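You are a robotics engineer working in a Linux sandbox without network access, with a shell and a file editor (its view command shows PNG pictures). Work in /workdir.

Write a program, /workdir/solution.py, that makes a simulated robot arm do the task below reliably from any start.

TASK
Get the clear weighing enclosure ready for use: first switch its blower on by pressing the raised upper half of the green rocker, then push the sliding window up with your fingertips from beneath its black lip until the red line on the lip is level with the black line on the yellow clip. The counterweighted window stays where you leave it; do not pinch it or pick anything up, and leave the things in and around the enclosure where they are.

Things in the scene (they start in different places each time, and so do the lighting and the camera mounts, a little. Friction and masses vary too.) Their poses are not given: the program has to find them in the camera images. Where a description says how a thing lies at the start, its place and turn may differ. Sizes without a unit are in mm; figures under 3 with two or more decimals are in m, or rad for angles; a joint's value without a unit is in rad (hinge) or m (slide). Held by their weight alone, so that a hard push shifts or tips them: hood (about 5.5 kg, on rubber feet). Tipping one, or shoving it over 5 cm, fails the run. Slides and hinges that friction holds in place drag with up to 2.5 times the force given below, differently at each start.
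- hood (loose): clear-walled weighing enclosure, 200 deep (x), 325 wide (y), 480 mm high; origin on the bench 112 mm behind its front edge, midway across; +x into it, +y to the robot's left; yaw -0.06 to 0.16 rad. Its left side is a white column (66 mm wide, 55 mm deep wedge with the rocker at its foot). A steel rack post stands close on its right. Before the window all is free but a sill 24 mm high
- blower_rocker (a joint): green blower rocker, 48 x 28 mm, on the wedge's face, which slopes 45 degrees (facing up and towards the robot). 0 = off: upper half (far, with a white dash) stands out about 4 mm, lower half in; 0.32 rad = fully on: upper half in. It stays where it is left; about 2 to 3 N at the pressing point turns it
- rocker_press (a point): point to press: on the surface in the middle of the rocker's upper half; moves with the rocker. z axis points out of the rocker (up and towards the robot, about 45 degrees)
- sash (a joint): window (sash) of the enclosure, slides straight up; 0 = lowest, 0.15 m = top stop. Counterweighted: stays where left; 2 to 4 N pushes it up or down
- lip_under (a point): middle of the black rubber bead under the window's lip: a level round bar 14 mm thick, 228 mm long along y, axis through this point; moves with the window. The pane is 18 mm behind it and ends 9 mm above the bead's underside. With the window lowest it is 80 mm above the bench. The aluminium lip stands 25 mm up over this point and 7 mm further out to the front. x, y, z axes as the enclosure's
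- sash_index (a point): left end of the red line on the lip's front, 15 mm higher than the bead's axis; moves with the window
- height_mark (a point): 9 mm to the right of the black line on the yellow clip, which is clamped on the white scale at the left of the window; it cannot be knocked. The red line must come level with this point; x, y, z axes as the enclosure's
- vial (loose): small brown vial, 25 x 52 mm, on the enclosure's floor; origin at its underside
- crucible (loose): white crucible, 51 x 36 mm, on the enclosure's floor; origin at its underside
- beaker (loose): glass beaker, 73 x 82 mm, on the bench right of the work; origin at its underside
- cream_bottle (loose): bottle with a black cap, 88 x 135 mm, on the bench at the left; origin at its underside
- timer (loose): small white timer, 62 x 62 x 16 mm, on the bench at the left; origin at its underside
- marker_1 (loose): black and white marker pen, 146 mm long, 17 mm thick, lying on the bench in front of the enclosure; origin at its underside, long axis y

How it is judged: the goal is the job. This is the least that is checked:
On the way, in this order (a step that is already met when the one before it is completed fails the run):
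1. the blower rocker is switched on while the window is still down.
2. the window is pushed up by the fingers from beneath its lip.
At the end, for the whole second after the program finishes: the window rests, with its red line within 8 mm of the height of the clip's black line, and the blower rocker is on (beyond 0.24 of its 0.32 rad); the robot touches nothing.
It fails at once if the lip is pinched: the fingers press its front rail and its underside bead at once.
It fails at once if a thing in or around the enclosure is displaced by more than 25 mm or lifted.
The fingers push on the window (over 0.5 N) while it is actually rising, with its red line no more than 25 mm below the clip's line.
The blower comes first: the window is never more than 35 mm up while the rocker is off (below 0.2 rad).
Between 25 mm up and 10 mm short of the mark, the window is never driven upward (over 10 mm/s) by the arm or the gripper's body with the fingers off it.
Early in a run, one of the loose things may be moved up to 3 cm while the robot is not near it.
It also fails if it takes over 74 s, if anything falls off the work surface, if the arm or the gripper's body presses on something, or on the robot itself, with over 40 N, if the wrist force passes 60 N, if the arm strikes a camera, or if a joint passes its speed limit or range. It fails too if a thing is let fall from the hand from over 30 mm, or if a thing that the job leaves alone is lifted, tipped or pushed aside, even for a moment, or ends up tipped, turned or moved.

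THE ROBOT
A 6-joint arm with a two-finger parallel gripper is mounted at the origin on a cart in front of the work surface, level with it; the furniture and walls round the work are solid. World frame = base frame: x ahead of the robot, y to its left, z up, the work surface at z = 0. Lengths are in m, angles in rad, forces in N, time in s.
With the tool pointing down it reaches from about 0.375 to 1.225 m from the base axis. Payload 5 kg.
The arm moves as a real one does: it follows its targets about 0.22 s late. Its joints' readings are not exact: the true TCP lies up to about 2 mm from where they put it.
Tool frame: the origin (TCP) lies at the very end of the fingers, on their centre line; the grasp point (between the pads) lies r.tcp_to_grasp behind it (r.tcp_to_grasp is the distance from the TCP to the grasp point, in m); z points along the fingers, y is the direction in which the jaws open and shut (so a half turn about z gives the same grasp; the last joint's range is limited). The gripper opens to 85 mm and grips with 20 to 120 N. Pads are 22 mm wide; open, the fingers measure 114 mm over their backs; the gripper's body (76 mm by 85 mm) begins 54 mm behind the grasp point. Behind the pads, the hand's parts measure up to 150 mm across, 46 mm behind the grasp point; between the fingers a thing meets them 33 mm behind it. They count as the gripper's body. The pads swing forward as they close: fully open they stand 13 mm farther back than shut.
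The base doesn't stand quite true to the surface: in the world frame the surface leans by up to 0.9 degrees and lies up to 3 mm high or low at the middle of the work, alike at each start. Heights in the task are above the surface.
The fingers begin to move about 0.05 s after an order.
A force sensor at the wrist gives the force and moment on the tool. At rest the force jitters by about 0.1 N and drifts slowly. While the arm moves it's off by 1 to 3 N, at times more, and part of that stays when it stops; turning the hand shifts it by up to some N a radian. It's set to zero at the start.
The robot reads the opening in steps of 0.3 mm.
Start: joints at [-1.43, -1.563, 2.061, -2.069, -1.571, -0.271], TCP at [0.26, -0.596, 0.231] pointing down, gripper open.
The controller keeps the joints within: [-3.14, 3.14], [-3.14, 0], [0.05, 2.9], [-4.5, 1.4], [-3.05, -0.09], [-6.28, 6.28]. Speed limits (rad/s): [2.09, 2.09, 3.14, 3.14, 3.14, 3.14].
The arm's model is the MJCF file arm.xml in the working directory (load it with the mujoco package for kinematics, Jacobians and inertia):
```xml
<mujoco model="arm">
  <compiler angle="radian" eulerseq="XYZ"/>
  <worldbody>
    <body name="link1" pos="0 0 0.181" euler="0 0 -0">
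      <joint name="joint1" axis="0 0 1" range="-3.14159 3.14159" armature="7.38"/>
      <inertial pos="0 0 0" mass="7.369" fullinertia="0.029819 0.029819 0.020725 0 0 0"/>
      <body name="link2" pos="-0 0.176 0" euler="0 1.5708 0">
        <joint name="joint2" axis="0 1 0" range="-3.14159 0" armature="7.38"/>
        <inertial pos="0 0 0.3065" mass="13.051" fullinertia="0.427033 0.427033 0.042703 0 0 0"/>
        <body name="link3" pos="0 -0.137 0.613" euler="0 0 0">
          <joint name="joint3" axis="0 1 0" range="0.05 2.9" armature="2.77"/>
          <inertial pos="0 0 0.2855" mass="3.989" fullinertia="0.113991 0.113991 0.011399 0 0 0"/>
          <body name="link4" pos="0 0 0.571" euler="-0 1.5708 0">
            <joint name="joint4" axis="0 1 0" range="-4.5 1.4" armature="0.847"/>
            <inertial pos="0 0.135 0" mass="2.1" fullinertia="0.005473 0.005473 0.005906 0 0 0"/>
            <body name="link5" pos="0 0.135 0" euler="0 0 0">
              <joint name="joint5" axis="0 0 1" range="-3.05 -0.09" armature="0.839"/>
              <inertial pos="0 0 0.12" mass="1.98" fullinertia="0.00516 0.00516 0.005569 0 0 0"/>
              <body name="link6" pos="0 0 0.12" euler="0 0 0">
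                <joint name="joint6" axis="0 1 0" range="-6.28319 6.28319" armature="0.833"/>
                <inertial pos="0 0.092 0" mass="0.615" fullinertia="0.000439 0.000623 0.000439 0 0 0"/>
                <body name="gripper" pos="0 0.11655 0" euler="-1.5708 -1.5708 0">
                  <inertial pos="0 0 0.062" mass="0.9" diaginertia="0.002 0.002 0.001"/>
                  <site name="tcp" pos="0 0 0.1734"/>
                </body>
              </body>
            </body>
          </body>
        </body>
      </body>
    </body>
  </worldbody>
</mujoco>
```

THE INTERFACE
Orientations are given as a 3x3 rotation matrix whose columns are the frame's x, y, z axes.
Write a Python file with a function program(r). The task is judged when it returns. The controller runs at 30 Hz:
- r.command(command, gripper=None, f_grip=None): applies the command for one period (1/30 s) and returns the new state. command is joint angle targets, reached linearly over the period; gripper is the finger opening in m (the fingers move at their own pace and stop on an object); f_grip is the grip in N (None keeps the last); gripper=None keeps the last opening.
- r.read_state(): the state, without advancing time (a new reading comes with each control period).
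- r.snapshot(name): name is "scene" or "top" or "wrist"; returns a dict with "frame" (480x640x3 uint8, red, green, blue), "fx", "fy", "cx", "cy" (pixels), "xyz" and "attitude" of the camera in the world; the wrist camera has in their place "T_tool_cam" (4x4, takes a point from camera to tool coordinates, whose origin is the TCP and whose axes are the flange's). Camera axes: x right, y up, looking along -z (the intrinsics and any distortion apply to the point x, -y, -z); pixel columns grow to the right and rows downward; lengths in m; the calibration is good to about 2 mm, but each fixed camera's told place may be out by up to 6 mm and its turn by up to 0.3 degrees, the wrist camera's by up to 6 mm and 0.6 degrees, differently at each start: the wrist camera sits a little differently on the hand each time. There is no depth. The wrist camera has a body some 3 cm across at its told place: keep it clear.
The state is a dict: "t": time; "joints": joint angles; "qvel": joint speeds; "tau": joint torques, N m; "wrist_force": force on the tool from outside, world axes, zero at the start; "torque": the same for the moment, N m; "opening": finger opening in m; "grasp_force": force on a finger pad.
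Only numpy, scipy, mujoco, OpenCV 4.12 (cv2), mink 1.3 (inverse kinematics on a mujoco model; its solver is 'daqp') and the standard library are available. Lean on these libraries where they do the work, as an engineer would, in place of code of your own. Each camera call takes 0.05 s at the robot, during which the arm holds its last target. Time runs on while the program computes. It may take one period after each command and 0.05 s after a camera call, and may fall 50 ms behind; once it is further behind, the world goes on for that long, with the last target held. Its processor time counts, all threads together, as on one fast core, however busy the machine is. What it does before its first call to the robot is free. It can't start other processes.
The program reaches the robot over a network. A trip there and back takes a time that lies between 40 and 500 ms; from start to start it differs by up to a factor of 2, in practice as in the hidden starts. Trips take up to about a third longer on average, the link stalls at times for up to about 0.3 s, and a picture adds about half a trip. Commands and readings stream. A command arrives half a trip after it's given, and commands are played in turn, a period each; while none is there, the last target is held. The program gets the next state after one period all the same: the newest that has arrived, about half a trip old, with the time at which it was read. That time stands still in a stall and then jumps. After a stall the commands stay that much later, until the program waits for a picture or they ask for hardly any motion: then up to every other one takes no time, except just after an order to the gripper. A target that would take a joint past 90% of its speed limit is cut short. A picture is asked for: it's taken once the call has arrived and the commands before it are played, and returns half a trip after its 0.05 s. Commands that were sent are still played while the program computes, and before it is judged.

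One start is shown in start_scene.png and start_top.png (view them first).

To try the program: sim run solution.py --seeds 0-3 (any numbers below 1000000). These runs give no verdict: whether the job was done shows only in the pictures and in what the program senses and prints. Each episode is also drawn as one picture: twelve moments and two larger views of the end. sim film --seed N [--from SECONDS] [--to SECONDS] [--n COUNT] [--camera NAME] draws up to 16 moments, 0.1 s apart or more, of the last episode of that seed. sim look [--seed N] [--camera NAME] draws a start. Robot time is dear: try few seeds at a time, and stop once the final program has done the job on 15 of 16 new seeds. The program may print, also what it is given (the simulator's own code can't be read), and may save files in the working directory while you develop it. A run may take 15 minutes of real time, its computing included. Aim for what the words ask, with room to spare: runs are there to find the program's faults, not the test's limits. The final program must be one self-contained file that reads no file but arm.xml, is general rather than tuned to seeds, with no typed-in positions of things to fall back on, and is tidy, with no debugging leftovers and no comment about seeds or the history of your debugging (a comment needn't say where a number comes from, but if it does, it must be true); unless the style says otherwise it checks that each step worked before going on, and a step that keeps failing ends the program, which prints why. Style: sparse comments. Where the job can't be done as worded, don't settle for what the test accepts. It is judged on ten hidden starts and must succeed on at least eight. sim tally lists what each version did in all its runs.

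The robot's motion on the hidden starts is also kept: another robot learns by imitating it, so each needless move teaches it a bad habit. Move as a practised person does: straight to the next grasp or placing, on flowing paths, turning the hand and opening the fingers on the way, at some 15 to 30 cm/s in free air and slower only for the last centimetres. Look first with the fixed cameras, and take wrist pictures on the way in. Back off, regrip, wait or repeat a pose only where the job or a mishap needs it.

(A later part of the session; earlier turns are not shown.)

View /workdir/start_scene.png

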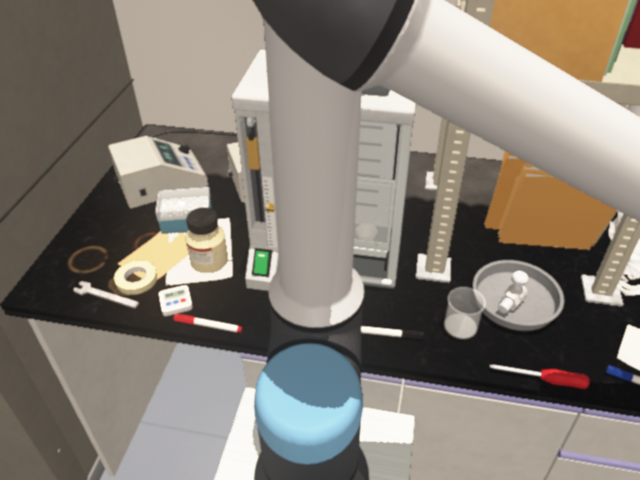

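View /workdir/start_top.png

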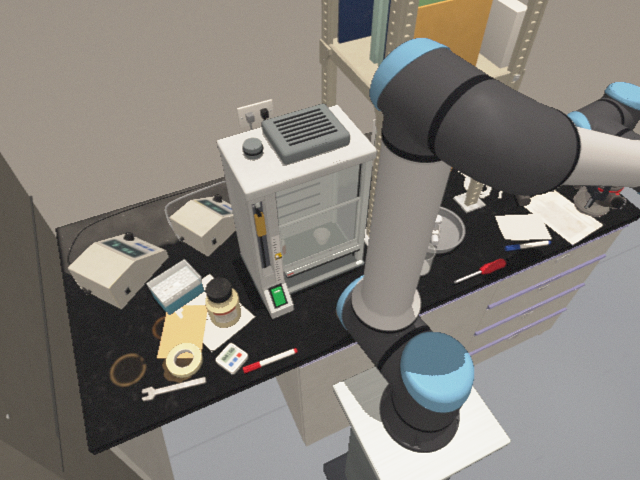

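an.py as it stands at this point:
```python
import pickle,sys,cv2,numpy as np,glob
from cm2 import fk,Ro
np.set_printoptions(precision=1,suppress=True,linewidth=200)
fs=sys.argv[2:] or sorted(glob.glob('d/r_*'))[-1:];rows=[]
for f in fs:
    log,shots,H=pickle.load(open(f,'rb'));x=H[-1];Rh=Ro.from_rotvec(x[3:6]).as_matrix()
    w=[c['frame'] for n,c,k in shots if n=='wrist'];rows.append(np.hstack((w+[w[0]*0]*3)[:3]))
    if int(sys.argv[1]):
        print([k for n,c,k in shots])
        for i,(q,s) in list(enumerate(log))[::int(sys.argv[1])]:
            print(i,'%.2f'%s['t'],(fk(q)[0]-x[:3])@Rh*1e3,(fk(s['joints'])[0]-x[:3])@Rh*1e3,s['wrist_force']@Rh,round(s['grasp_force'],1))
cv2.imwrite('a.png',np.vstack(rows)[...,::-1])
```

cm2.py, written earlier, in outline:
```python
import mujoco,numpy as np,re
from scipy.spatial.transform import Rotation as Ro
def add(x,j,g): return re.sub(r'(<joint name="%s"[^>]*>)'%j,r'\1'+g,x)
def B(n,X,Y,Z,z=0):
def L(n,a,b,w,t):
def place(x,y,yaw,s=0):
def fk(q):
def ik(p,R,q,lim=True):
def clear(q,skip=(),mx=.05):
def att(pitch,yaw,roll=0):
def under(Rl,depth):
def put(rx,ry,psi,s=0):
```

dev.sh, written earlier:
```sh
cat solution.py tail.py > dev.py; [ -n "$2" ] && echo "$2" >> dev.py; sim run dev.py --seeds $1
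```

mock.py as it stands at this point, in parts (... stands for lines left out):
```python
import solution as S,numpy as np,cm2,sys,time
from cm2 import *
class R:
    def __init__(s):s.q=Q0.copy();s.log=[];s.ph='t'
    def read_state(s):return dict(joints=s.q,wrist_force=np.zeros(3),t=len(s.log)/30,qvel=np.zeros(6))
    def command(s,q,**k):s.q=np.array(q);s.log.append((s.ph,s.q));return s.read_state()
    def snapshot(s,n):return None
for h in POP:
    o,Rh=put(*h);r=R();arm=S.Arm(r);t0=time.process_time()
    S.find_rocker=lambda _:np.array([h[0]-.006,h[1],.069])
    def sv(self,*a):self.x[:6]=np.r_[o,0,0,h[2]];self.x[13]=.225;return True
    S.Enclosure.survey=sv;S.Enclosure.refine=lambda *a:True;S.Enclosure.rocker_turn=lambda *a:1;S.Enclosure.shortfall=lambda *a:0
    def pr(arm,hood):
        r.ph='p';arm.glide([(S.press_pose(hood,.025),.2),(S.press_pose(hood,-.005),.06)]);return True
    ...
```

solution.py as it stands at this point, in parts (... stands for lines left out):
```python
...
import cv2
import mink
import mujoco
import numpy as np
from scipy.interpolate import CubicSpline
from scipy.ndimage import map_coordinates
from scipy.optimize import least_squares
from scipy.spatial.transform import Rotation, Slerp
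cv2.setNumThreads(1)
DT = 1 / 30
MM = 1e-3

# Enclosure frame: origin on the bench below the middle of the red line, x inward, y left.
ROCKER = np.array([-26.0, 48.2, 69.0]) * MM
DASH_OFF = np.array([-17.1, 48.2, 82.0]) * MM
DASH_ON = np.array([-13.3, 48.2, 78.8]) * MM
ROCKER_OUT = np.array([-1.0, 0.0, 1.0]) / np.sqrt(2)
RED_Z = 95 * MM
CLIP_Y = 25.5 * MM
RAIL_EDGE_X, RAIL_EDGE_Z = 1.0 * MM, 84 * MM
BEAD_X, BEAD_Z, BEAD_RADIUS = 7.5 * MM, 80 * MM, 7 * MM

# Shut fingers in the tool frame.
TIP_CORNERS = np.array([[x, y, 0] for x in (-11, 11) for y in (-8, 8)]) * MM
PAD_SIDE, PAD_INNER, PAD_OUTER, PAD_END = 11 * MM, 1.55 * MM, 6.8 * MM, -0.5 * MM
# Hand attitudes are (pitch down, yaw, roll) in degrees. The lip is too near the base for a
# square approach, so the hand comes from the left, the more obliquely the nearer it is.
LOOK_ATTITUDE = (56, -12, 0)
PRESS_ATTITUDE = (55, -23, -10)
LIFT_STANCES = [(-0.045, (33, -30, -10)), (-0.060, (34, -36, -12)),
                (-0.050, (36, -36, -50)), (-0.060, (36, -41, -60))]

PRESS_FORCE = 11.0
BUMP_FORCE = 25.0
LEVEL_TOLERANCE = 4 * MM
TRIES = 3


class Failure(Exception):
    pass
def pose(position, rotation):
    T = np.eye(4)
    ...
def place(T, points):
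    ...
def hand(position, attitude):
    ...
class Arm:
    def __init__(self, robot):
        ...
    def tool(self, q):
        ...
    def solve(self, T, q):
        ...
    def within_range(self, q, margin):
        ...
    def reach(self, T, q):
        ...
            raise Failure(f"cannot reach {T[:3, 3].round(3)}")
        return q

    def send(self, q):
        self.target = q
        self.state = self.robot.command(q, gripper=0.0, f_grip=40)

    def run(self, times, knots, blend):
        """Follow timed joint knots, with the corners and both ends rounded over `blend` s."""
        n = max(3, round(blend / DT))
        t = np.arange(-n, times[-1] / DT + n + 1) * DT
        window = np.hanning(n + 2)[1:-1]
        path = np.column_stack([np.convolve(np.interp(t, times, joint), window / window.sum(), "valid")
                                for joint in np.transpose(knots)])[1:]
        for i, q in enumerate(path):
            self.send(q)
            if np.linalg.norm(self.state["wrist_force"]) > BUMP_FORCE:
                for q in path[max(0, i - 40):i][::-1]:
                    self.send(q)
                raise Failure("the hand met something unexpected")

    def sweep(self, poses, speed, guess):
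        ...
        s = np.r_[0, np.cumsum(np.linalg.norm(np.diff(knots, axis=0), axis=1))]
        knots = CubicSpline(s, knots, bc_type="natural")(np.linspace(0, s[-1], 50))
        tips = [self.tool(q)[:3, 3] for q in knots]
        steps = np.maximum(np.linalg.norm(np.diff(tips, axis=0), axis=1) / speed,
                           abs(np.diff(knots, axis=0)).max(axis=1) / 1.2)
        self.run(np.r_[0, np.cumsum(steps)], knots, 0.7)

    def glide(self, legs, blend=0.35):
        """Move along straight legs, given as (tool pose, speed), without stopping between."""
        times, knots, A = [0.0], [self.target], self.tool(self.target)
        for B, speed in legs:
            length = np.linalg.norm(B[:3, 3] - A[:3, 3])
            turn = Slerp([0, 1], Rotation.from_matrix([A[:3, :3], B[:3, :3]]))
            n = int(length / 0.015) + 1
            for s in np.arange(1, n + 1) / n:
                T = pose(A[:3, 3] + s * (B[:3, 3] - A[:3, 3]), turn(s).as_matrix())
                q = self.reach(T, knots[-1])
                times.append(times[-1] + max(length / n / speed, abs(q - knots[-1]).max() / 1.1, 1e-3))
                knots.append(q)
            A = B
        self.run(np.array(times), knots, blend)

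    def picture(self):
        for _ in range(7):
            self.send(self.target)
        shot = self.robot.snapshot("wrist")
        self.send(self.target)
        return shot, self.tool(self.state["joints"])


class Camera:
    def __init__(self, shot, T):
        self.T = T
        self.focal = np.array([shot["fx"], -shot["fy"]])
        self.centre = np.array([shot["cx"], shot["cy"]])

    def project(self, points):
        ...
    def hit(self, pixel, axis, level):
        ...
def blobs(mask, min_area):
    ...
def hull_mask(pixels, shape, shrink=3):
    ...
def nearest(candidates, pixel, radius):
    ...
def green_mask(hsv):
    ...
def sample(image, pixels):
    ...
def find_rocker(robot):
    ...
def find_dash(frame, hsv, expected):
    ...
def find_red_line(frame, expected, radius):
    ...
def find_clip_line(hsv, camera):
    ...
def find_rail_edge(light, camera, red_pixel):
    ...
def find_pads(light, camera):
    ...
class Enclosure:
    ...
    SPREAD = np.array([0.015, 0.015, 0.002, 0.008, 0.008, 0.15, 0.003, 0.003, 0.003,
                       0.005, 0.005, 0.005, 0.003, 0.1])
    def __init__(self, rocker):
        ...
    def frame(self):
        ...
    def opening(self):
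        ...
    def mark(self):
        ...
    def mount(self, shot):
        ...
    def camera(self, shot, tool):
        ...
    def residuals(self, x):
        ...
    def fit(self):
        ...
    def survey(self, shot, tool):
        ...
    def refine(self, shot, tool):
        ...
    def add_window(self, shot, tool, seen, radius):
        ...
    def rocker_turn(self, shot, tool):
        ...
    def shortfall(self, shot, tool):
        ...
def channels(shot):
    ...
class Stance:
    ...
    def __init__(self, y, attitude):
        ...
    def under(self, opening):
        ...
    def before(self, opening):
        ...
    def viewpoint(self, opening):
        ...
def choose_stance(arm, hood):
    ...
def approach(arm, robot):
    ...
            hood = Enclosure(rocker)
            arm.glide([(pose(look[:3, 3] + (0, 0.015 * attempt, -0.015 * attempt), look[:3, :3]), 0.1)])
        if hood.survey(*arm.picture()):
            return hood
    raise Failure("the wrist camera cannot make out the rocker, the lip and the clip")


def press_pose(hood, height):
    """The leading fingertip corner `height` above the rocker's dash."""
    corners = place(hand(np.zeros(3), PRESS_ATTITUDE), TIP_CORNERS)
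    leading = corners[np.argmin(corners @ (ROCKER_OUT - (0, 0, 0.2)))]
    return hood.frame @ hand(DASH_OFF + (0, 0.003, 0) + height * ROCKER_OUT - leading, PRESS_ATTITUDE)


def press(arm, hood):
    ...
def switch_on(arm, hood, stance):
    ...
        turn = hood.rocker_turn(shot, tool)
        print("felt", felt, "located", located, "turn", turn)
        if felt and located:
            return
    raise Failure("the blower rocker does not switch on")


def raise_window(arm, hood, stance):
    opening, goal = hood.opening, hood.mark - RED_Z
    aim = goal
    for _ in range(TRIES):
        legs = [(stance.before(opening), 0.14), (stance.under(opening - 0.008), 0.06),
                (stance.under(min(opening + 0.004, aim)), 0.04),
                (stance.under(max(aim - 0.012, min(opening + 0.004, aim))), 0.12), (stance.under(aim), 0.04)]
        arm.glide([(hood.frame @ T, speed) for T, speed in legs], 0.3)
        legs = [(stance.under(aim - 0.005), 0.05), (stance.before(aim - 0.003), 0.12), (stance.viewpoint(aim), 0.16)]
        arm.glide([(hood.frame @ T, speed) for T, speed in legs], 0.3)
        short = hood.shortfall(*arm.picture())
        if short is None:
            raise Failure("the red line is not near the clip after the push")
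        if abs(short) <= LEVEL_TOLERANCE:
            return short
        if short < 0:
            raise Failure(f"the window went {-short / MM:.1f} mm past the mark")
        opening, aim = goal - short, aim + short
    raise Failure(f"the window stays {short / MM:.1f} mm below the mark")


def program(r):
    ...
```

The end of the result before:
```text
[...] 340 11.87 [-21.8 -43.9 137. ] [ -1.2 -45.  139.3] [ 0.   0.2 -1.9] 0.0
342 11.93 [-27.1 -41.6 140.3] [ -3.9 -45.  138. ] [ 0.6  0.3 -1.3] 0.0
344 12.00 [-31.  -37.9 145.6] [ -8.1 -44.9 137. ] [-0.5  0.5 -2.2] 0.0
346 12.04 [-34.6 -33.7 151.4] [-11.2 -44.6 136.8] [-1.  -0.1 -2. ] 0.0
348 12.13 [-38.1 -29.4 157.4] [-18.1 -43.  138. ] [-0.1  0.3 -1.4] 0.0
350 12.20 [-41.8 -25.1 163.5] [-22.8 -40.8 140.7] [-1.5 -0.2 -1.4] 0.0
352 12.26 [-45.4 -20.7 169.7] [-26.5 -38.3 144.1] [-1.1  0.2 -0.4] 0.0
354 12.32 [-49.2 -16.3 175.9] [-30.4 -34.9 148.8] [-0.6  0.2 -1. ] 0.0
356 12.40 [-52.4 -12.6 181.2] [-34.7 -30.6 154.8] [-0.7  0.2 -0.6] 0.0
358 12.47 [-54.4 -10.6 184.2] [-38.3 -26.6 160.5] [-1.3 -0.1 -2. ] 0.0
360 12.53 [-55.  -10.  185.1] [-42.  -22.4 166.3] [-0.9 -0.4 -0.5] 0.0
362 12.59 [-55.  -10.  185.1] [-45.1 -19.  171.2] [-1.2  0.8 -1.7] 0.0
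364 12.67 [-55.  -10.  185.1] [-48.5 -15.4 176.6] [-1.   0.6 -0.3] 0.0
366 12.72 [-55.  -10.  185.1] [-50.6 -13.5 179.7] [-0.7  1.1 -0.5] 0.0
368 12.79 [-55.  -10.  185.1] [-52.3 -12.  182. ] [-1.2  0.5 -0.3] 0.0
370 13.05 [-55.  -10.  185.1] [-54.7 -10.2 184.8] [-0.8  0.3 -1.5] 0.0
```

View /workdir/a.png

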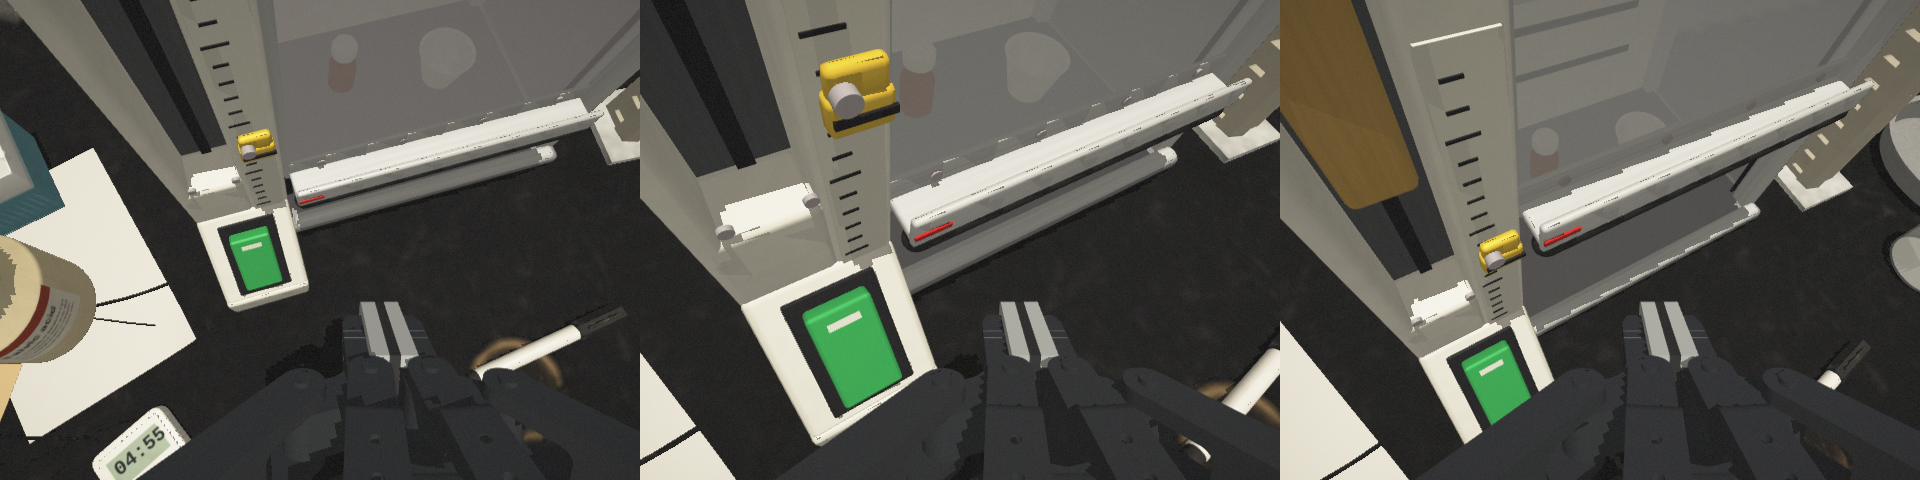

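```bash
cd /workdir; python - <<'E'
import pickle,cv2,numpy as np,glob
from scipy.optimize import least_squares
from scipy.signal import lfilter
log,shots,H=pickle.load(open(sorted(glob.glob('d/r_*'))[-1],'rb'))
w=[c['frame'] for n,c,k in shots if n=='wrist']
f,o=pickle.load(open('d/ex.pkl','rb'))
Z=lambda I,x,y,s:cv2.resize(I[y:y+s,x:x+s],(640,640),interpolation=cv2.INTER_CUBIC)
cv2.imwrite('a.png',np.hstack([Z(w[0],195,200,120),Z(w[1],120,260,200),Z(o[1][0]['frame'],250,165,160)])[...,::-1])
Q=np.array([q for q,s in log])[:106];J=np.array([s['joints'] for q,s in log])[:106];T=np.array([s['t'] for q,s in log])[:106]
tt=np.arange(0,4.5,.002)
def res(p):
    u=np.interp(tt,np.arange(106)/30+p[0],Q[:,0])-Q[0,0]
    for tau in p[1:]:
        a=np.exp(-.002/abs(tau));u=lfilter([1-a],[1,-a],u)
    return np.interp(T,tt,u)+Q[0,0]-J[:,0]
for p in([.3,.1],[.3,.1,.05]):
    r=least_squares(res,p);print(r.x,r.fun.std())
E
sim film --seed 3 --from 7 --to 8.2 --n 12 --camera wrist
```

View /workdir/a.png

```text
[0.32814559 0.13403173] 0.00024261236702816672
[0.28176115 0.11500615 0.06613812] 4.276043993936966e-05
picture: /workdir/pics/part_0_3.png
```

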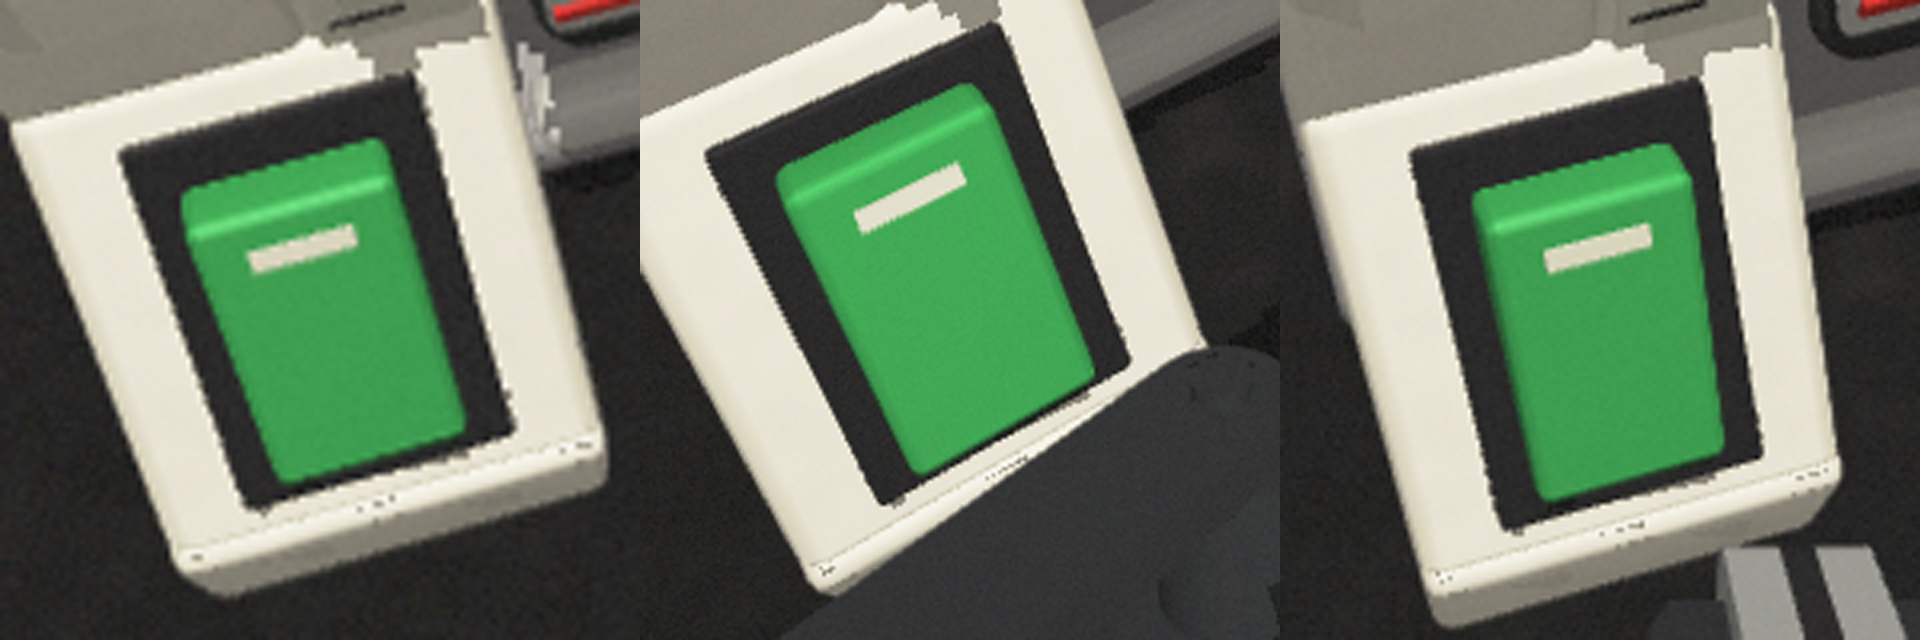

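```bash
cd /workdir; python - <<'E'
s=open('solution.py').read()
s=s.replace('''DASH_ON = np.array([-13.3, 48.2, 78.8]) * MM
''','''DASH_ON = np.array([-10.5, 48.2, 81.0]) * MM
''')
s=s.replace('''RED_Z = 95''','''# The rocker's pivot lies deep under its face, so the upper half swings in almost level.
PUSH = np.array([np.cos(0.28), 0.0, -np.sin(0.28)])
STROKE = 7.5 * MM
RED_Z = 95''')
s=s.replace("PRESS_FORCE = 11.0","PRESS_FORCE = 14.0").replace("BUMP_FORCE = 25.0","BUMP_FORCE = 32.0")
a=s.index("    def picture(self)");b=s.index("class Camera")
s=s[:a]+'''    def hold(self, periods):
        for _ in range(periods):
            self.send(self.target)

    def picture(self):
        """A wrist picture taken once the arm has caught up, and the tool pose that goes with it."""
        self.hold(11)
        for _ in range(TRIES):
            shot = self.robot.snapshot("wrist")
            self.state = self.robot.read_state()
            tool = self.tool(self.state["joints"])
            print('pic', self.state['t'], np.linalg.norm(tool[:3, 3] - self.tool(self.target)[:3, 3]))
            if np.linalg.norm(tool[:3, 3] - self.tool(self.target)[:3, 3]) < 0.8 * MM:
                break
        return shot, tool


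'''+s[b:]
a=s.index("def press_pose");b=s.index("def raise_window")
s=s[:a]+'''def press_pose(hood, depth, lift=0.0):
    """The leading fingertip corner `depth` along the push from the dash, and `lift` off the face."""
    corners = place(hand(np.zeros(3), PRESS_ATTITUDE), TIP_CORNERS)
    leading = corners[np.argmax(corners @ PUSH)]
    corner = DASH_OFF + (0, 0.003, 0) + depth * PUSH + lift * ROCKER_OUT
    return hood.frame @ hand(corner - leading, PRESS_ATTITUDE)


def press(arm, hood, stroke):
    """Feel for the rocker and push it `stroke` further; returns the depth reached."""
    depth = free = -0.006
    arm.glide([(press_pose(hood, -0.012, 0.012), 0.20), (press_pose(hood, depth), 0.06)])
    push, surface = hood.frame[:3, :3] @ PUSH, press_pose(hood, 0)[:3, 3]
    rest, touch = arm.state["wrist_force"], None
    for _ in range(200):
        actual = (arm.tool(arm.state["joints"])[:3, 3] - surface) @ push
        force = (rest - arm.state["wrist_force"]) @ push
        if touch is None and (arm.state["grasp_force"] > 0.3 or (force > 4 and actual > -0.006)):
            touch = np.clip(STROKE - stroke, free, actual)
        free = actual
        limit = actual + stroke - 0.001 if touch is None else touch + stroke
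        if force > PRESS_FORCE or depth > STROKE + 0.007:
            break
        if touch is not None and depth >= limit:
            arm.hold(7)
            break
        depth = np.clip(limit, depth, depth + 0.012 * DT)
        arm.send(arm.reach(press_pose(hood, depth), arm.target))
    print("touch", touch, depth, force)
    return depth


def switch_on(arm, hood, stance):
    turn = 0.0
    for _ in range(TRIES):
        depth = press(arm, hood, STROKE * max(1 - turn, 0.35))
        arm.glide([(press_pose(hood, depth - 0.01, 0.018), 0.12), (hood.frame @ stance.viewpoint(0), 0.18)])
        shot, tool = arm.picture()
        located = hood.refine(shot, tool)
        turn = hood.rocker_turn(shot, tool)
        print("located", located, "turn", turn)
        if located:
            return
    raise Failure("the blower rocker does not switch on")


'''+s[b:]
open('solution.py','w').write(s)
E
bash dev.sh 3 "STROKE=0.009"; python an.py 1 | sed -n '150,245p'
```

View /workdir/a.png

```text
seed 3: ran (8.14 s, 0.07 s of it while the program computed)
  peaks (forces smoothed over 0.04 s; joint_speed as a share of its limit): {'wrist_N': 56.56, 'joint_speed': 0.43}
  printed:
    pic 4.0083 0.00012167541433798343
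    fit 0.9 [481.3, 157.6, 0.0, -0.1, -0.0, -3.5, -1.2, 2.8, -2.5, 0.7, 0.4, -0.0, 0.0, 170.0] [] True
    fit 1.0 [484.7, 158.6, 0.3, 0.1, 0.1, 71.8, -1.2, 2.7, -2.9, 0.6, 0.2, -0.1, 0.6, 174.2] [] True
    touch -0.0006223089363634629 0.008377691063636537 17.381958397863098
    Stopped: the hand met something unexpected.
    d/r_214703488.pkl
seed 3 drawn, picture: /workdir/pics/film_7_3.png
1 run
148 5.35 [-33.8  45.2  78.3] [-42.9  43.6  88.2] [-0.8  0.4 -1.2] 0.0
149 5.38 [-33.8  45.2  78.2] [-41.4  44.   86.3] [-0.6  0.1 -1. ] 0.0
150 5.42 [-33.8  45.2  78.2] [-40.   44.3  84.7] [-1.2  0.4 -1. ] 0.0
151 5.45 [-33.6  45.2  78.2] [-38.8  44.5  83.4] [-0.7  0.1 -0.8] 0.0
152 5.48 [-33.2  45.2  78.1] [-37.8  44.7  82.2] [-1.3  0.2 -1. ] 0.0
153 5.52 [-32.8  45.2  78. ] [-36.9  44.8  81.3] [-1.2  0.5 -1.6] 0.0
154 5.55 [-32.4  45.2  77.8] [-36.2  44.9  80.6] [-0.8  0.1 -1.6] 0.0
155 5.58 [-32.   45.2  77.7] [-35.6  45.   80. ] [-1.   0.4 -1.1] 0.0
156 5.62 [-31.7  45.2  77.6] [-35.2  45.   79.6] [-1.1  0.3 -1.2] 0.0
157 5.65 [-31.3  45.2  77.5] [-34.7  45.1  79.3] [-1.   0.3 -1. ] 0.0
158 5.68 [-30.9  45.2  77.4] [-34.3  45.1  79. ] [-1.4  0.3 -0.8] 0.0
159 5.71 [-30.5  45.2  77.3] [-34.   45.1  78.8] [-1.3  0.6 -0.5] 0.0
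160 5.75 [-30.1  45.2  77.2] [-33.6  45.1  78.5] [-1.   0.4 -0.6] 0.0
161 5.78 [-29.7  45.2  77.1] [-33.3  45.2  78.3] [-0.8 -0.  -0.9] 0.0
162 5.82 [-29.4  45.2  77. ] [-32.8  45.2  78.1] [-0.8  0.1 -0.8] 0.0
163 5.84 [-29.   45.2  76.9] [-32.5  45.2  78. ] [-1.5 -0.1 -0.9] 0.0
164 5.87 [-28.6  45.2  76.7] [-32.3  45.2  77.9] [-1.2  0.4 -0.9] 0.0
165 5.91 [-28.2  45.2  76.6] [-31.8  45.2  77.7] [-1.8  0.4 -1.2] 0.0
166 5.94 [-27.8  45.2  76.5] [-31.4  45.2  77.6] [-1.3  0.5 -1.2] 0.0
167 5.97 [-27.4  45.2  76.4] [-31.   45.2  77.5] [-1.1  0.4 -1.2] 0.0
168 6.01 [-27.1  45.2  76.3] [-30.6  45.2  77.4] [-1.7  0.4 -1.3] 0.0
169 6.05 [-26.7  45.2  76.2] [-30.2  45.2  77.2] [-1.6  0.4 -0.7] 0.0
170 6.08 [-26.3  45.2  76.1] [-29.8  45.2  77.1] [-1.5  0.5 -1.3] 0.0
171 6.11 [-25.9  45.2  76. ] [-29.5  45.2  77. ] [-1.4  0.5 -0.7] 0.0
172 6.15 [-25.5  45.2  75.9] [-29.   45.2  76.9] [-1.9  0.6 -1. ] 0.1
173 6.18 [-25.1  45.2  75.7] [-28.7  45.2  76.7] [-3.3  0.5 -0.3] 1.0
174 6.22 [-24.7  45.2  75.6] [-28.4  45.2  76.6] [-6.7  0.9  1.1] 2.5
175 6.25 [-24.4  45.2  75.5] [-28.1  45.2  76.4] [-6.9  1.1  2.7] 3.0
176 6.28 [-24.   45.2  75.4] [-27.8  45.2  76.3] [-6.7  1.1  3. ] 3.3
177 6.32 [-23.6  45.2  75.3] [-27.3  45.2  76.2] [-6.6  1.2  4.1] 3.5
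178 6.35 [-23.2  45.2  75.2] [-26.9  45.2  76.2] [-6.5  1.5  4.3] 3.7
179 6.37 [-22.8  45.2  75.1] [-26.6  45.2  76.2] [-6.5  1.3  4.7] 3.8
180 6.42 [-22.4  45.2  75. ] [-26.   45.2  76.1] [-6.2  1.2  5.4] 4.0
181 6.45 [-22.1  45.2  74.9] [-25.6  45.2  76. ] [-6.3  0.9  6.3] 4.1
182 6.48 [-21.7  45.2  74.7] [-25.1  45.2  75.9] [-6.2  1.   6.8] 4.3
183 6.52 [-21.3  45.2  74.6] [-24.7  45.2  75.9] [-6.5  0.9  7.1] 4.5
184 6.53 [-20.9  45.2  74.5] [-24.5  45.2  75.8] [-6.6  1.1  7.6] 4.6
185 6.58 [-20.5  45.2  74.4] [-23.9  45.2  75.7] [-6.8  0.9  9. ] 5.3
186 6.62 [-20.1  45.2  74.3] [-23.5  45.2  75.7] [-7.9  0.6 11.1] 6.6
187 6.65 [-20.   45.2  74.3] [-23.1  45.2  75.5] [-14.6   1.9  15.4] 10.4
188 6.67 [-20.   45.2  74.3] [-22.9  45.2  75.4] [-19.5   2.8  19.9] 13.5
189 6.72 [-20.   45.2  74.3] [-22.7  45.2  75.2] [-27.4   4.5  26.6] 18.6
190 6.74 [-20.   45.2  74.3] [-22.5  45.2  75.1] [-31.9   5.4  30.9] 21.6
```

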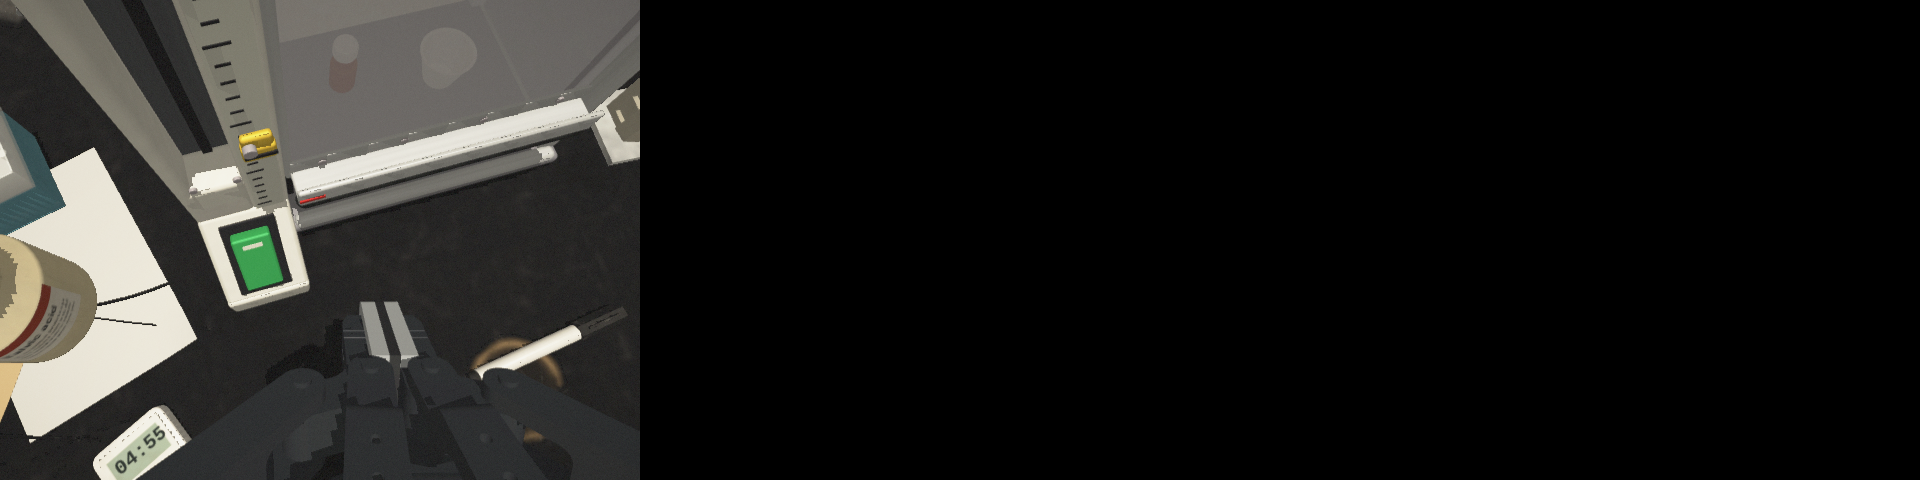

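```bash
cd /workdir; python - <<'E'
s=open('solution.py').read()
s=s.replace("STROKE = 7.5 * MM","STROKE = 5.7 * MM").replace("np.cos(0.28), 0.0, -np.sin(0.28)","np.cos(0.22), 0.0, -np.sin(0.22)")
s=s.replace("def run(self, times, knots, blend):","def run(self, times, knots, blend, guarded=True):")
s=s.replace('if np.linalg.norm(self.state["wrist_force"]) > BUMP_FORCE','if guarded and np.linalg.norm(self.state["wrist_force"]) > BUMP_FORCE')
s=s.replace("def glide(self, legs, blend=0.35):","def glide(self, legs, blend=0.35, guarded=True):").replace("self.run(np.array(times), knots, blend)","self.run(np.array(times), knots, blend, guarded)")
s=s.replace("(hood.frame @ stance.viewpoint(0), 0.18)])","(hood.frame @ stance.viewpoint(0), 0.18)],\n                  guarded=False)")
s=s.replace("limit = actual + stroke - 0.001 if","limit = actual + stroke - 0.0005 if").replace("depth + 0.012 * DT","depth + 0.010 * DT")
s=s.replace("BUMP_FORCE = 32.0","BUMP_FORCE = 28.0")
open('solution.py','w').write(s)
E
cat > rk.py <<'E'
import solution as S,pickle,numpy as np,cv2,sys,glob
from cm2 import fk
from scipy.optimize import least_squares
np.set_printoptions(precision=2,suppress=True,linewidth=200)
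A=np.linspace(0,2*np.pi,48,endpoint=False);D=np.c_[np.cos(A),np.sin(A)]
def sil(shot):
    fr,hsv,_=S.channels(shot);return (S.blobs(S.green_mask(hsv),500)[0]@D.T).max(0)+.3
def model(cam,cx,cz,cy,a,L=48,W=28,bez=-82.2,r=1.5):
    u=np.array([np.cos(a),0,np.sin(a)]);n=np.array([-np.sin(a),0,np.cos(a)]);P=[]
    for i in(-1,1):
        for j in(-1,1):
            p=np.array([cx,cy,cz])+u*i*(L/2-r)+[0,j*(W/2-r),0];P+=[p-r*n,p-n*(bez-(p[0]-p[2]))/(-n[0]+n[2])+r*n*.0]
    P=np.array(P)*1e-3;dist=np.linalg.norm(P-cam.T[:3,3],axis=1)
    return (cam.project(P)@D.T+(r*1e-3*420/dist)[:,None]).max(0)
def fit(V,show=1):
    r=least_squares(lambda p:np.concatenate([model(c,*p)-s for c,s in V]),[-25,69,48,.85]);return r.x[:3],round(np.degrees(r.x[3]),1),r.fun.std().round(2)
if __name__=='__main__':
  if len(sys.argv)==1:
    f,o=pickle.load(open('d/ex.pkl','rb'));h=S.Enclosure(np.array([.456,.2,.069]));T=lambda i:S.pose(*fk(o[i][1]['joints']))
    h.survey(o[0][0],T(0))
    for i in(1,6,7,4):h.refine(o[i][0],T(i))
    V=[(h.camera(o[i][0],T(i)),sil(o[i][0])) for i in(0,1,2,3,4,6,7,8)];print(fit(V));[print(fit([v])) for v in V]
  for f in sys.argv[1:]:
    log,shots,H=pickle.load(open(f,'rb'));h=S.Enclosure(np.zeros(3));h.x=H[-1]
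    for n,c,k in [s for s in shots if s[0]=='wrist'][:2]:
        cam=h.camera(c,S.pose(*fk(log[min(k+1,len(log)-1)][1]['joints'])));fr,hsv,_=S.channels(c);d=S.find_dash(fr,hsv,cam.project(S.DASH_OFF))
        print(f,fit([(cam,sil(c))]),cam.hit(d,2,.0815)*1e3)
E
python rk.py;bash dev.sh 3; python rk.py $(ls d/r_*); python an.py 2 | sed -n '82,112p'
```

View /workdir/a.png

```text
(array([-26.3 ,  67.28,  48.32]), np.float64(53.4), np.float64(1.01))
(array([-25.1 ,  64.65,  49.19]), np.float64(52.3), np.float64(0.22))
(array([-25.97,  63.98,  47.8 ]), np.float64(59.6), np.float64(0.37))
(array([-24.52,  66.45,  48.16]), np.float64(55.9), np.float64(0.31))
(array([-22.79,  65.31,  48.3 ]), np.float64(61.0), np.float64(0.25))
(array([-26.99,  67.73,  47.72]), np.float64(53.0), np.float64(0.41))
(array([-26.43,  67.33,  48.67]), np.float64(52.8), np.float64(0.45))
(array([-25.8 ,  66.41,  49.79]), np.float64(54.8), np.float64(0.5))
(array([-24.49,  66.65,  52.2 ]), np.float64(55.5), np.float64(0.61))
seed 3: ran (13.8 s, 0.07 s of it while the program computed)
  peaks (forces smoothed over 0.04 s; joint_speed as a share of its limit): {'wrist_N': 11.87, 'joint_speed': 0.43}
  printed:
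    pic 4.0083 0.00012167541433798343
    fit 0.9 [481.3, 157.6, 0.0, -0.1, -0.0, -3.5, -1.2, 2.8, -2.5, 0.7, 0.4, -0.0, 0.0, 170.0] [] True
    fit 1.0 [484.7, 158.6, 0.3, 0.1, 0.1, 71.8, -1.2, 2.7, -2.9, 0.6, 0.2, -0.1, 0.6, 174.2] [] True
    touch -0.000721997873544832 0.004978002126455168 6.308550206630194
    pic 8.275 0.00042443344222925766
    fit 1.2 [483.2, 157.2, 2.1, 0.6, -1.3, 67.2, -2.0, 3.0, -3.0, -1.4, -5.6, -1.0, 2.0, 175.1] [] True
    located True turn 1.0210600604142934
    pic 12.4667 0.00028178106434675415
    Done: blower on, red line -3.1 mm from the mark.
    d/r_214751535.pkl
seed 3 drawn, picture: /workdir/pics/film_8_3.png
1 run
d/r_214600783.pkl (array([-25.35,  65.01,  49.08]), np.float64(54.2), np.float64(0.23)) [-16.31  48.81  81.5 ]
d/r_214600783.pkl (array([-26.24,  68.69,  46.4 ]), np.float64(52.9), np.float64(0.39)) [-13.39  46.31  81.5 ]
d/r_214703488.pkl (array([-25.11,  65.31,  49.04]), np.float64(49.8), np.float64(0.37)) [-17.    48.54  81.5 ]
d/r_214751535.pkl (array([-25.04,  65.19,  49.18]), np.float64(51.7), np.float64(0.36)) [-16.56  48.77  81.5 ]
d/r_214751535.pkl (array([-26.41,  70.82,  47.19]), np.float64(46.6), np.float64(0.48)) [-10.5   47.04  81.5 ]
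160 5.75 [-29.8  46.4  75.6] [-32.5  46.3  76.5] [-1.   0.4 -0.6] 0.0
162 5.82 [-29.1  46.4  75.4] [-32.   46.3  76.2] [-0.8  0.1 -0.8] 0.0
164 5.87 [-28.5  46.4  75.3] [-31.5  46.4  76.1] [-1.2  0.4 -1. ] 0.0
166 5.94 [-27.8  46.4  75.1] [-30.8  46.4  75.8] [-1.2  0.5 -1.2] 0.0
168 6.01 [-27.2  46.4  75. ] [-30.2  46.4  75.7] [-1.6  0.4 -1.2] 0.0
170 6.08 [-26.5  46.4  74.8] [-29.5  46.4  75.5] [-1.4  0.5 -1.3] 0.0
172 6.15 [-25.9  46.4  74.7] [-28.8  46.4  75.3] [-1.5  0.6 -1. ] 0.0
174 6.22 [-25.2  46.4  74.5] [-28.2  46.4  75.2] [-1.9  0.4 -0.7] 0.0
176 6.28 [-24.6  46.4  74.4] [-27.6  46.4  75.1] [-1.6  0.4 -0.9] 0.1
178 6.35 [-23.9  46.4  74.2] [-27.   46.4  74.8] [-5.2  1.1 -0.2] 1.8
180 6.42 [-23.3  46.4  74.1] [-26.5  46.4  74.6] [-6.4  1.1  1.9] 2.9
182 6.48 [-22.6  46.4  73.9] [-25.8  46.4  74.5] [-6.6  1.   3.3] 3.2
184 6.53 [-22.   46.4  73.8] [-25.3  46.4  74.4] [-6.8  1.1  3.9] 3.3
186 6.62 [-21.7  46.4  73.7] [-24.4  46.4  74.3] [-6.1  1.3  4.8] 3.5
188 6.67 [-21.7  46.4  73.7] [-23.8  46.4  74.2] [-6.3  1.3  5.1] 3.7
190 6.74 [-21.7  46.4  73.7] [-23.1  46.4  74.1] [-6.2  1.1  5.5] 3.8
192 6.81 [-21.7  46.4  73.7] [-22.5  46.4  74.1] [-6.3  0.9  5.9] 4.1
194 6.88 [-21.7  46.4  73.8] [-22.1  46.4  74. ] [-7.2  0.2  6.5] 4.6
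196 6.95 [-22.5  46.4  74.3] [-21.9  46.4  74. ] [-8.1  0.2  7.4] 5.2
198 7.02 [-25.2  46.4  76.2] [-21.9  46.4  73.9] [-9.4  0.   8.7] 6.0
200 7.08 [-30.2  46.4  79.6] [-21.9  46.4  74. ] [-8.9 -0.2  8.1] 5.7
202 7.15 [-36.3  45.7  83.7] [-22.3  46.4  74.2] [-1.9 -0.1  0.6] 1.1
204 7.19 [-41.5  42.3  87.5] [-22.9  46.4  74.7] [-1.2  0.2 -1.3] 0.0
206 7.28 [-45.   35.   90.8] [-26.2  46.4  76.9] [-0.7 -0.2 -1.3] 0.0
208 7.32 [-47.2  24.7  93.8] [-28.1  46.2  78.1] [-1.7  0.2 -1.4] 0.0
210 7.42 [-49.1  13.3  96.9] [-34.2  44.2  82.7] [-1.4  0.8 -1.3] 0.0
212 7.48 [-50.9   2.9  99.8] [-38.2  40.6  85.8] [-1.2  0.5 -0.8] 0.0
214 7.54 [-52.3  -4.6 102. ] [-41.   36.7  88.1] [-0.7  0.4 -1. ] 0.0
216 7.62 [-53.   -8.1 103. ] [-43.8  29.7  90.9] [-1.5  0.7 -1.2] 0.0
218 7.68 [-53.2  -8.9 103.3] [-45.9  21.7  93.4] [-2.4 -0.1 -1. ] 0.0
220 7.74 [-53.2  -8.9 103.3] [-47.6  14.3  95.5] [-1.8 -0.3 -1. ] 0.0
```

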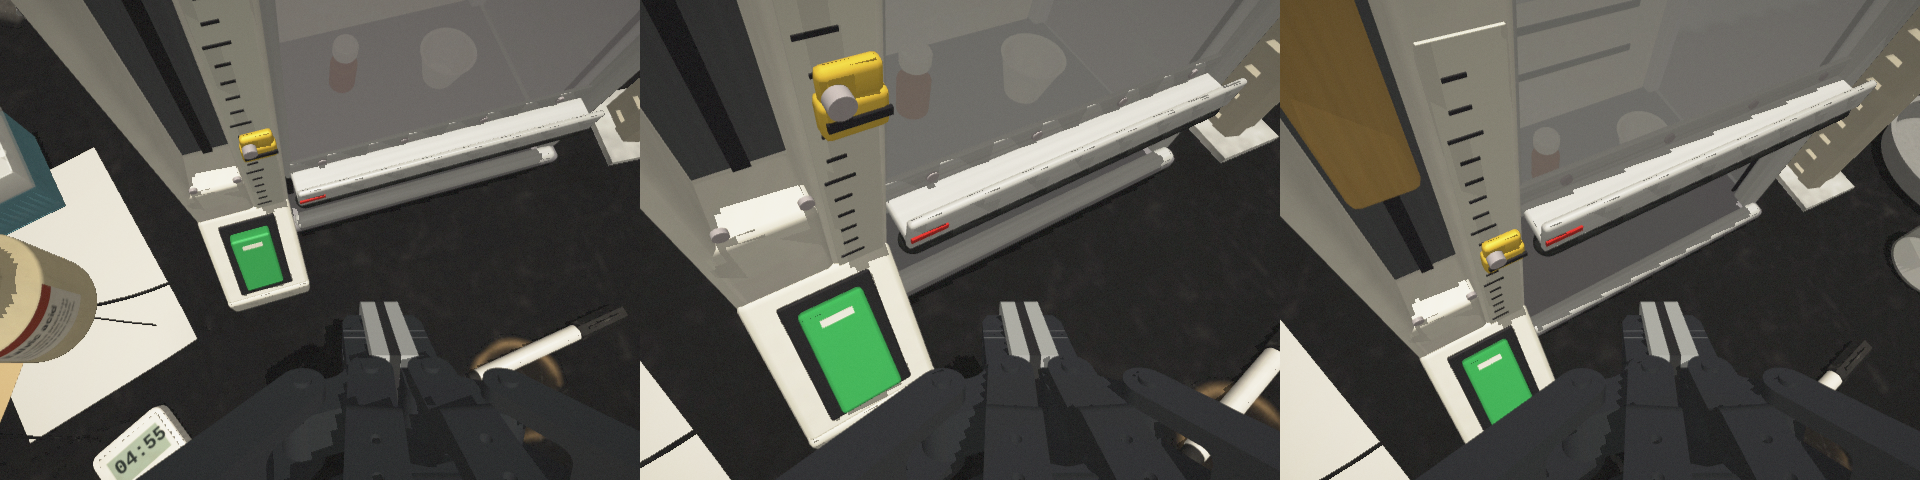

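```bash
cd /workdir; cat > chk.py <<'E'
from cm2 import *
place(.484,.158,.07);q=np.array([0,-2,2.7,-3,-1.6,0]);W=[]
for p,a in[((.43,.147,.105),(43,-34,-10)),((.39,.15,.2),(56,-12,0)),((.41,0,.2),(52,25,0)),((.43,.0,.14),(30,50,0))]:
    q=ik(np.array(p),att(*a),q);W.append(q);print(q)
for a,b in zip(W,W[1:]):print(min(clear(a+(b-a)*s,(),.1)[0] for s in np.linspace(0,1,30)))
open('W.txt','w').write(str(np.round(W[1:],4).tolist()))
E
python chk.py
```

```text
[ 0.314 -1.442  2.756 -3.468 -2.185  0.543]
[ 0.041 -2.148  2.743 -2.744 -1.71   0.209]
[-1.03  -2.47   2.724 -1.906 -0.912 -1.439]
[-1.176 -1.957  2.707 -1.648 -0.694 -2.374]
(38.2, 'back', 'clip')
(74.3, 'cam', 'col')
(67.9, 'pad', 'rail')
```

```bash
cd /workdir; bash dev.sh 3 "
def raise_window(arm,hood,stance):
    for w in np.array($(cat W.txt)):
        arm.run(np.array([0,abs(w-arm.target).max()/1.2]),[arm.target,w],.5); arm.picture()
    return 0"; python - <<'E'
from rk import *
log,shots,H=pickle.load(open(sorted(glob.glob('d/r_*'))[-1],'rb'));h=S.Enclosure(np.zeros(3));h.x=H[-1]
W=[(c,S.pose(*fk(log[min(k+1,len(log)-1)][1]['joints']))) for n,c,k in shots if n=='wrist']
cv2.imwrite('a.png',np.hstack([c['frame'] for c,T in W[2:]])[...,::-1])
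h=S.Enclosure(np.array([.456,.2,.069]));h.survey(*W[0])
for w in W[1:]:print(h.refine(*w),h.x*1e3,h.rocker_turn(*w))
V=[(h.camera(*w),sil(w[0])) for w in W[1:]];print(fit(V));[print(fit([v])) for v in V]
P=[(h.camera(*w),S.find_dash(*S.channels(w[0])[:2],h.camera(*w).project(S.DASH_ON))) for w in W[1:]]
r=least_squares(lambda p:np.concatenate([c.project(p)-d for c,d in P if d is not None]),S.DASH_ON);print(r.x*1e3,r.fun)
print(h.residuals(h.x))
E
```

View /workdir/a.png

```text
seed 3: ran (15.69 s, 0.07 s of it while the program computed)
  peaks (forces smoothed over 0.04 s; joint_speed as a share of its limit): {'wrist_N': 11.87, 'joint_speed': 0.5}
  printed:
    pic 4.0083 0.00012167541433798343
    fit 0.9 [481.3, 157.6, 0.0, -0.1, -0.0, -3.5, -1.2, 2.8, -2.5, 0.7, 0.4, -0.0, 0.0, 170.0] [] True
    fit 1.0 [484.7, 158.6, 0.3, 0.1, 0.1, 71.8, -1.2, 2.7, -2.9, 0.6, 0.2, -0.1, 0.6, 174.2] [] True
    touch -0.000721997873544832 0.004978002126455168 6.308550206630194
    pic 8.275 0.00042443344222925766
    fit 1.2 [483.2, 157.2, 2.1, 0.6, -1.3, 67.2, -2.0, 3.0, -3.0, -1.4, -5.6, -1.0, 2.0, 175.1] [] True
    located True turn 1.0210600604142934
    pic 9.9917 0.00015105759861798614
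    pic 12.4833 0.00014395010133266137
    pic 14.3333 4.8951930162600975e-05
    Done: blower on, red line +0.0 mm from the mark.
    d/r_214798166.pkl
seed 3 drawn, picture: /workdir/pics/film_9_3.png
1 run
True [482.91 157.15   2.34   0.64  -1.09  67.23  -2.07   3.04  -3.09  -1.73  -6.35  -1.1    2.18 175.09] 1.049159860719365
True [482.92 157.28   2.47   0.55  -1.53  68.25  -2.19   3.1   -2.82  -1.71  -6.93  -1.34   2.22 175.27] 1.0001039090102943
True [483.73 157.34   2.26   1.13  -2.2   69.95  -2.23   3.06  -2.    -0.1   -6.16  -1.4    1.73 175.31] 1.0469112624784327
True [483.95 157.16   1.81   2.2   -1.39  70.33  -2.23   2.79  -2.52   1.02  -6.83  -1.31   1.38 174.79] 1.0571319450231211
(array([-24.17,  70.24,  48.06]), np.float64(37.4), np.float64(0.91))
(array([-26.9 ,  70.93,  47.54]), np.float64(46.7), np.float64(0.51))
(array([-23.79,  69.47,  49.  ]), np.float64(35.4), np.float64(0.24))
(array([-23.3 ,  69.46,  48.88]), np.float64(36.8), np.float64(0.3))
(array([-22.81,  68.84,  49.55]), np.float64(37.0), np.float64(0.42))
[-10.65  47.74  81.29] [-0.87  0.17  1.47 -0.62  0.13  0.52 -0.47 -0.25]
[ 0.13  0.36  0.9   0.28 -0.17  0.47 -0.74  0.93 -0.84  0.2  -1.37 -0.26  0.46  0.05  0.03  0.21  0.39 -0.28 -0.33  0.15 -0.14 -0.37  1.11  0.19  1.02 -0.22 -0.17 -0.37 -0.04 -1.95  0.02 -0.13  0.74
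 -0.39  0.9  -0.44 -0.12 -0.35  0.15 -0.06  0.2  -0.57 -0.75  0.36 -0.15 -0.49 -0.55  0.3   0.45]
```

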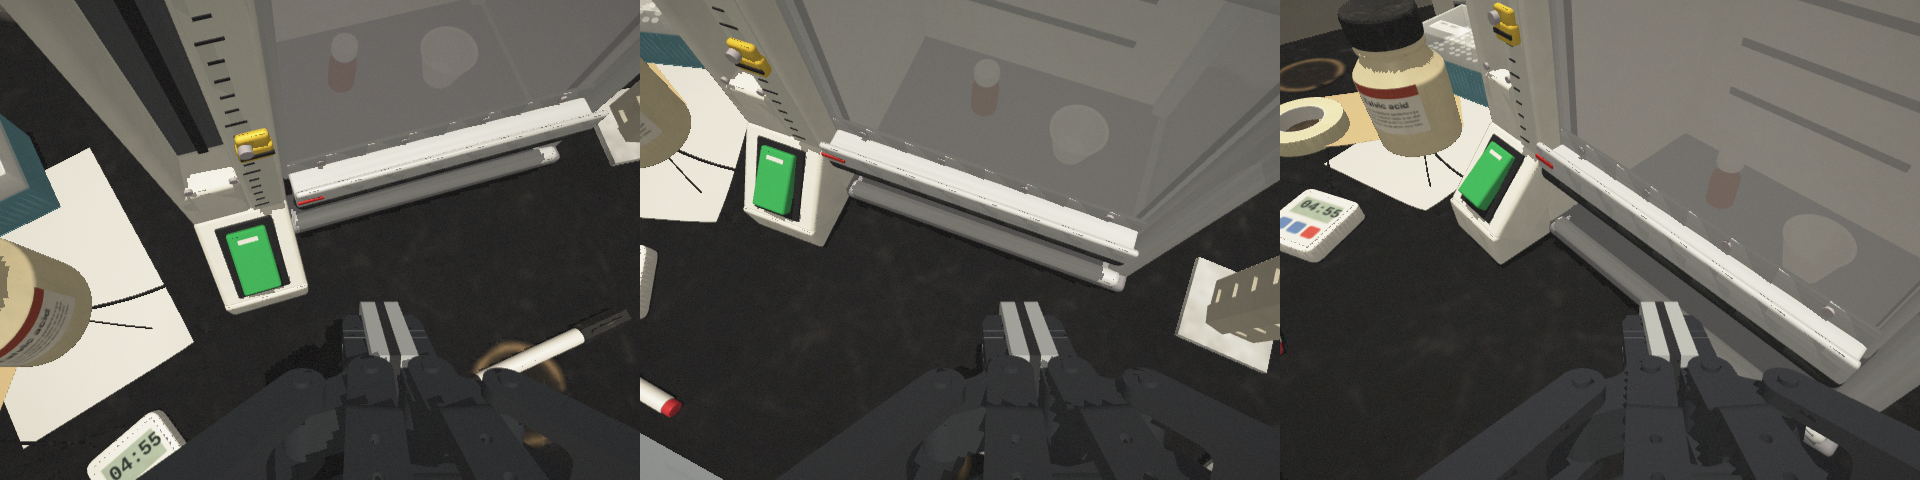

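```bash
cd /workdir; python - <<'E'
s=open('solution.py').read()
s=s.replace("[-10.5, 48.2, 81.0]","[-10.7, 48.2, 81.2]")
s=s.replace('''        if located:
            return
''','''        if not located or turn is None:
            raise Failure("the wrist camera has lost the rocker or the lip")
        if turn > 0.85:
            return
''')
s=s.replace('''legs], 0.3)
        legs = [(stance.under(aim - 0.005)''','''legs], 0.3)
        arm.hold(4)
        legs = [(stance.under(aim - 0.005)''')
open('solution.py','w').write(s)
E
cat > side.txt <<'E'
_rw=raise_window
def raise_window(arm,hood,stance):
    print('stance',stance.attitude)
    v=_rw(arm,hood,stance);F=hood.frame
    arm.sweep([pose(F[:3,3]+(-.095,0,.215),hand(np.zeros(3),(56,-12,0))[:3,:3]),hand(F[:3,3]+(-.085,-.15,.215),(52,25,0)),hand(F[:3,3]+(-.065,-.17,.16),(27,50,0))],.3,np.array([-.7,-2.2,2.7,-2.,-1.1,-1.]))
    sh,T=arm.picture();print('side shortfall',hood.shortfall(sh,T),'turn',hood.rocker_turn(sh,T),'clip',find_clip_line(channels(sh)[1],hood.camera(sh,T)));return v
E
cat > chk.py <<'E'
import solution as S
from cm2 import *
exec(open('mock.py').read().split('for h in POP')[0])
for h in [(.418,.216,-.06),(.397,.181,0),(.397,.181,.08),(.426,.271,-.03)]:
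    o,Rh=put(*h,.1);r=R();r.q=ik(o+Rh@[-.055,-.01,.2],Rh@att(43,-38,-10),np.array([0,-2,2.7,-3,-1.6,0]));arm=S.Arm(r)
    arm.sweep([S.hand(o+(-.095,0,.215),(56,-12,0)),S.hand(o+(-.085,-.15,.215),(52,25,0)),S.hand(o+(-.065,-.17,.16),(27,50,0))],.3,np.array([-.7,-2.2,2.7,-2.,-1.1,-1.]))
    print(min((clear(q)+[(50,)])[0] for p,q in r.log),np.array([q for p,q in r.log]).min(0),np.array([q for p,q in r.log]).max(0))
E
python chk.py
```

```text
(25.5, 'gc', 'ua0') [-1.436 -3.02   2.66  -2.785 -2.311 -2.675] [ 0.451 -1.853  2.753 -1.184 -0.847  0.846]
(12.8, 'gc', 'ua0') [-1.609 -3.129  2.627 -2.895 -2.235 -2.743] [ 0.34  -1.96   2.781 -1.024 -0.92   0.645]
(17.0, 'gc', 'ua0') [-1.574 -3.105  2.632 -2.988 -2.165 -2.731] [ 0.288 -1.976  2.789 -1.065 -0.907  0.506]
(14.8, 'gc', 'ua0') [-1.337 -2.915  2.6   -2.721 -2.34  -2.593] [ 0.565 -1.769  2.754 -1.203 -0.774  0.954]
```

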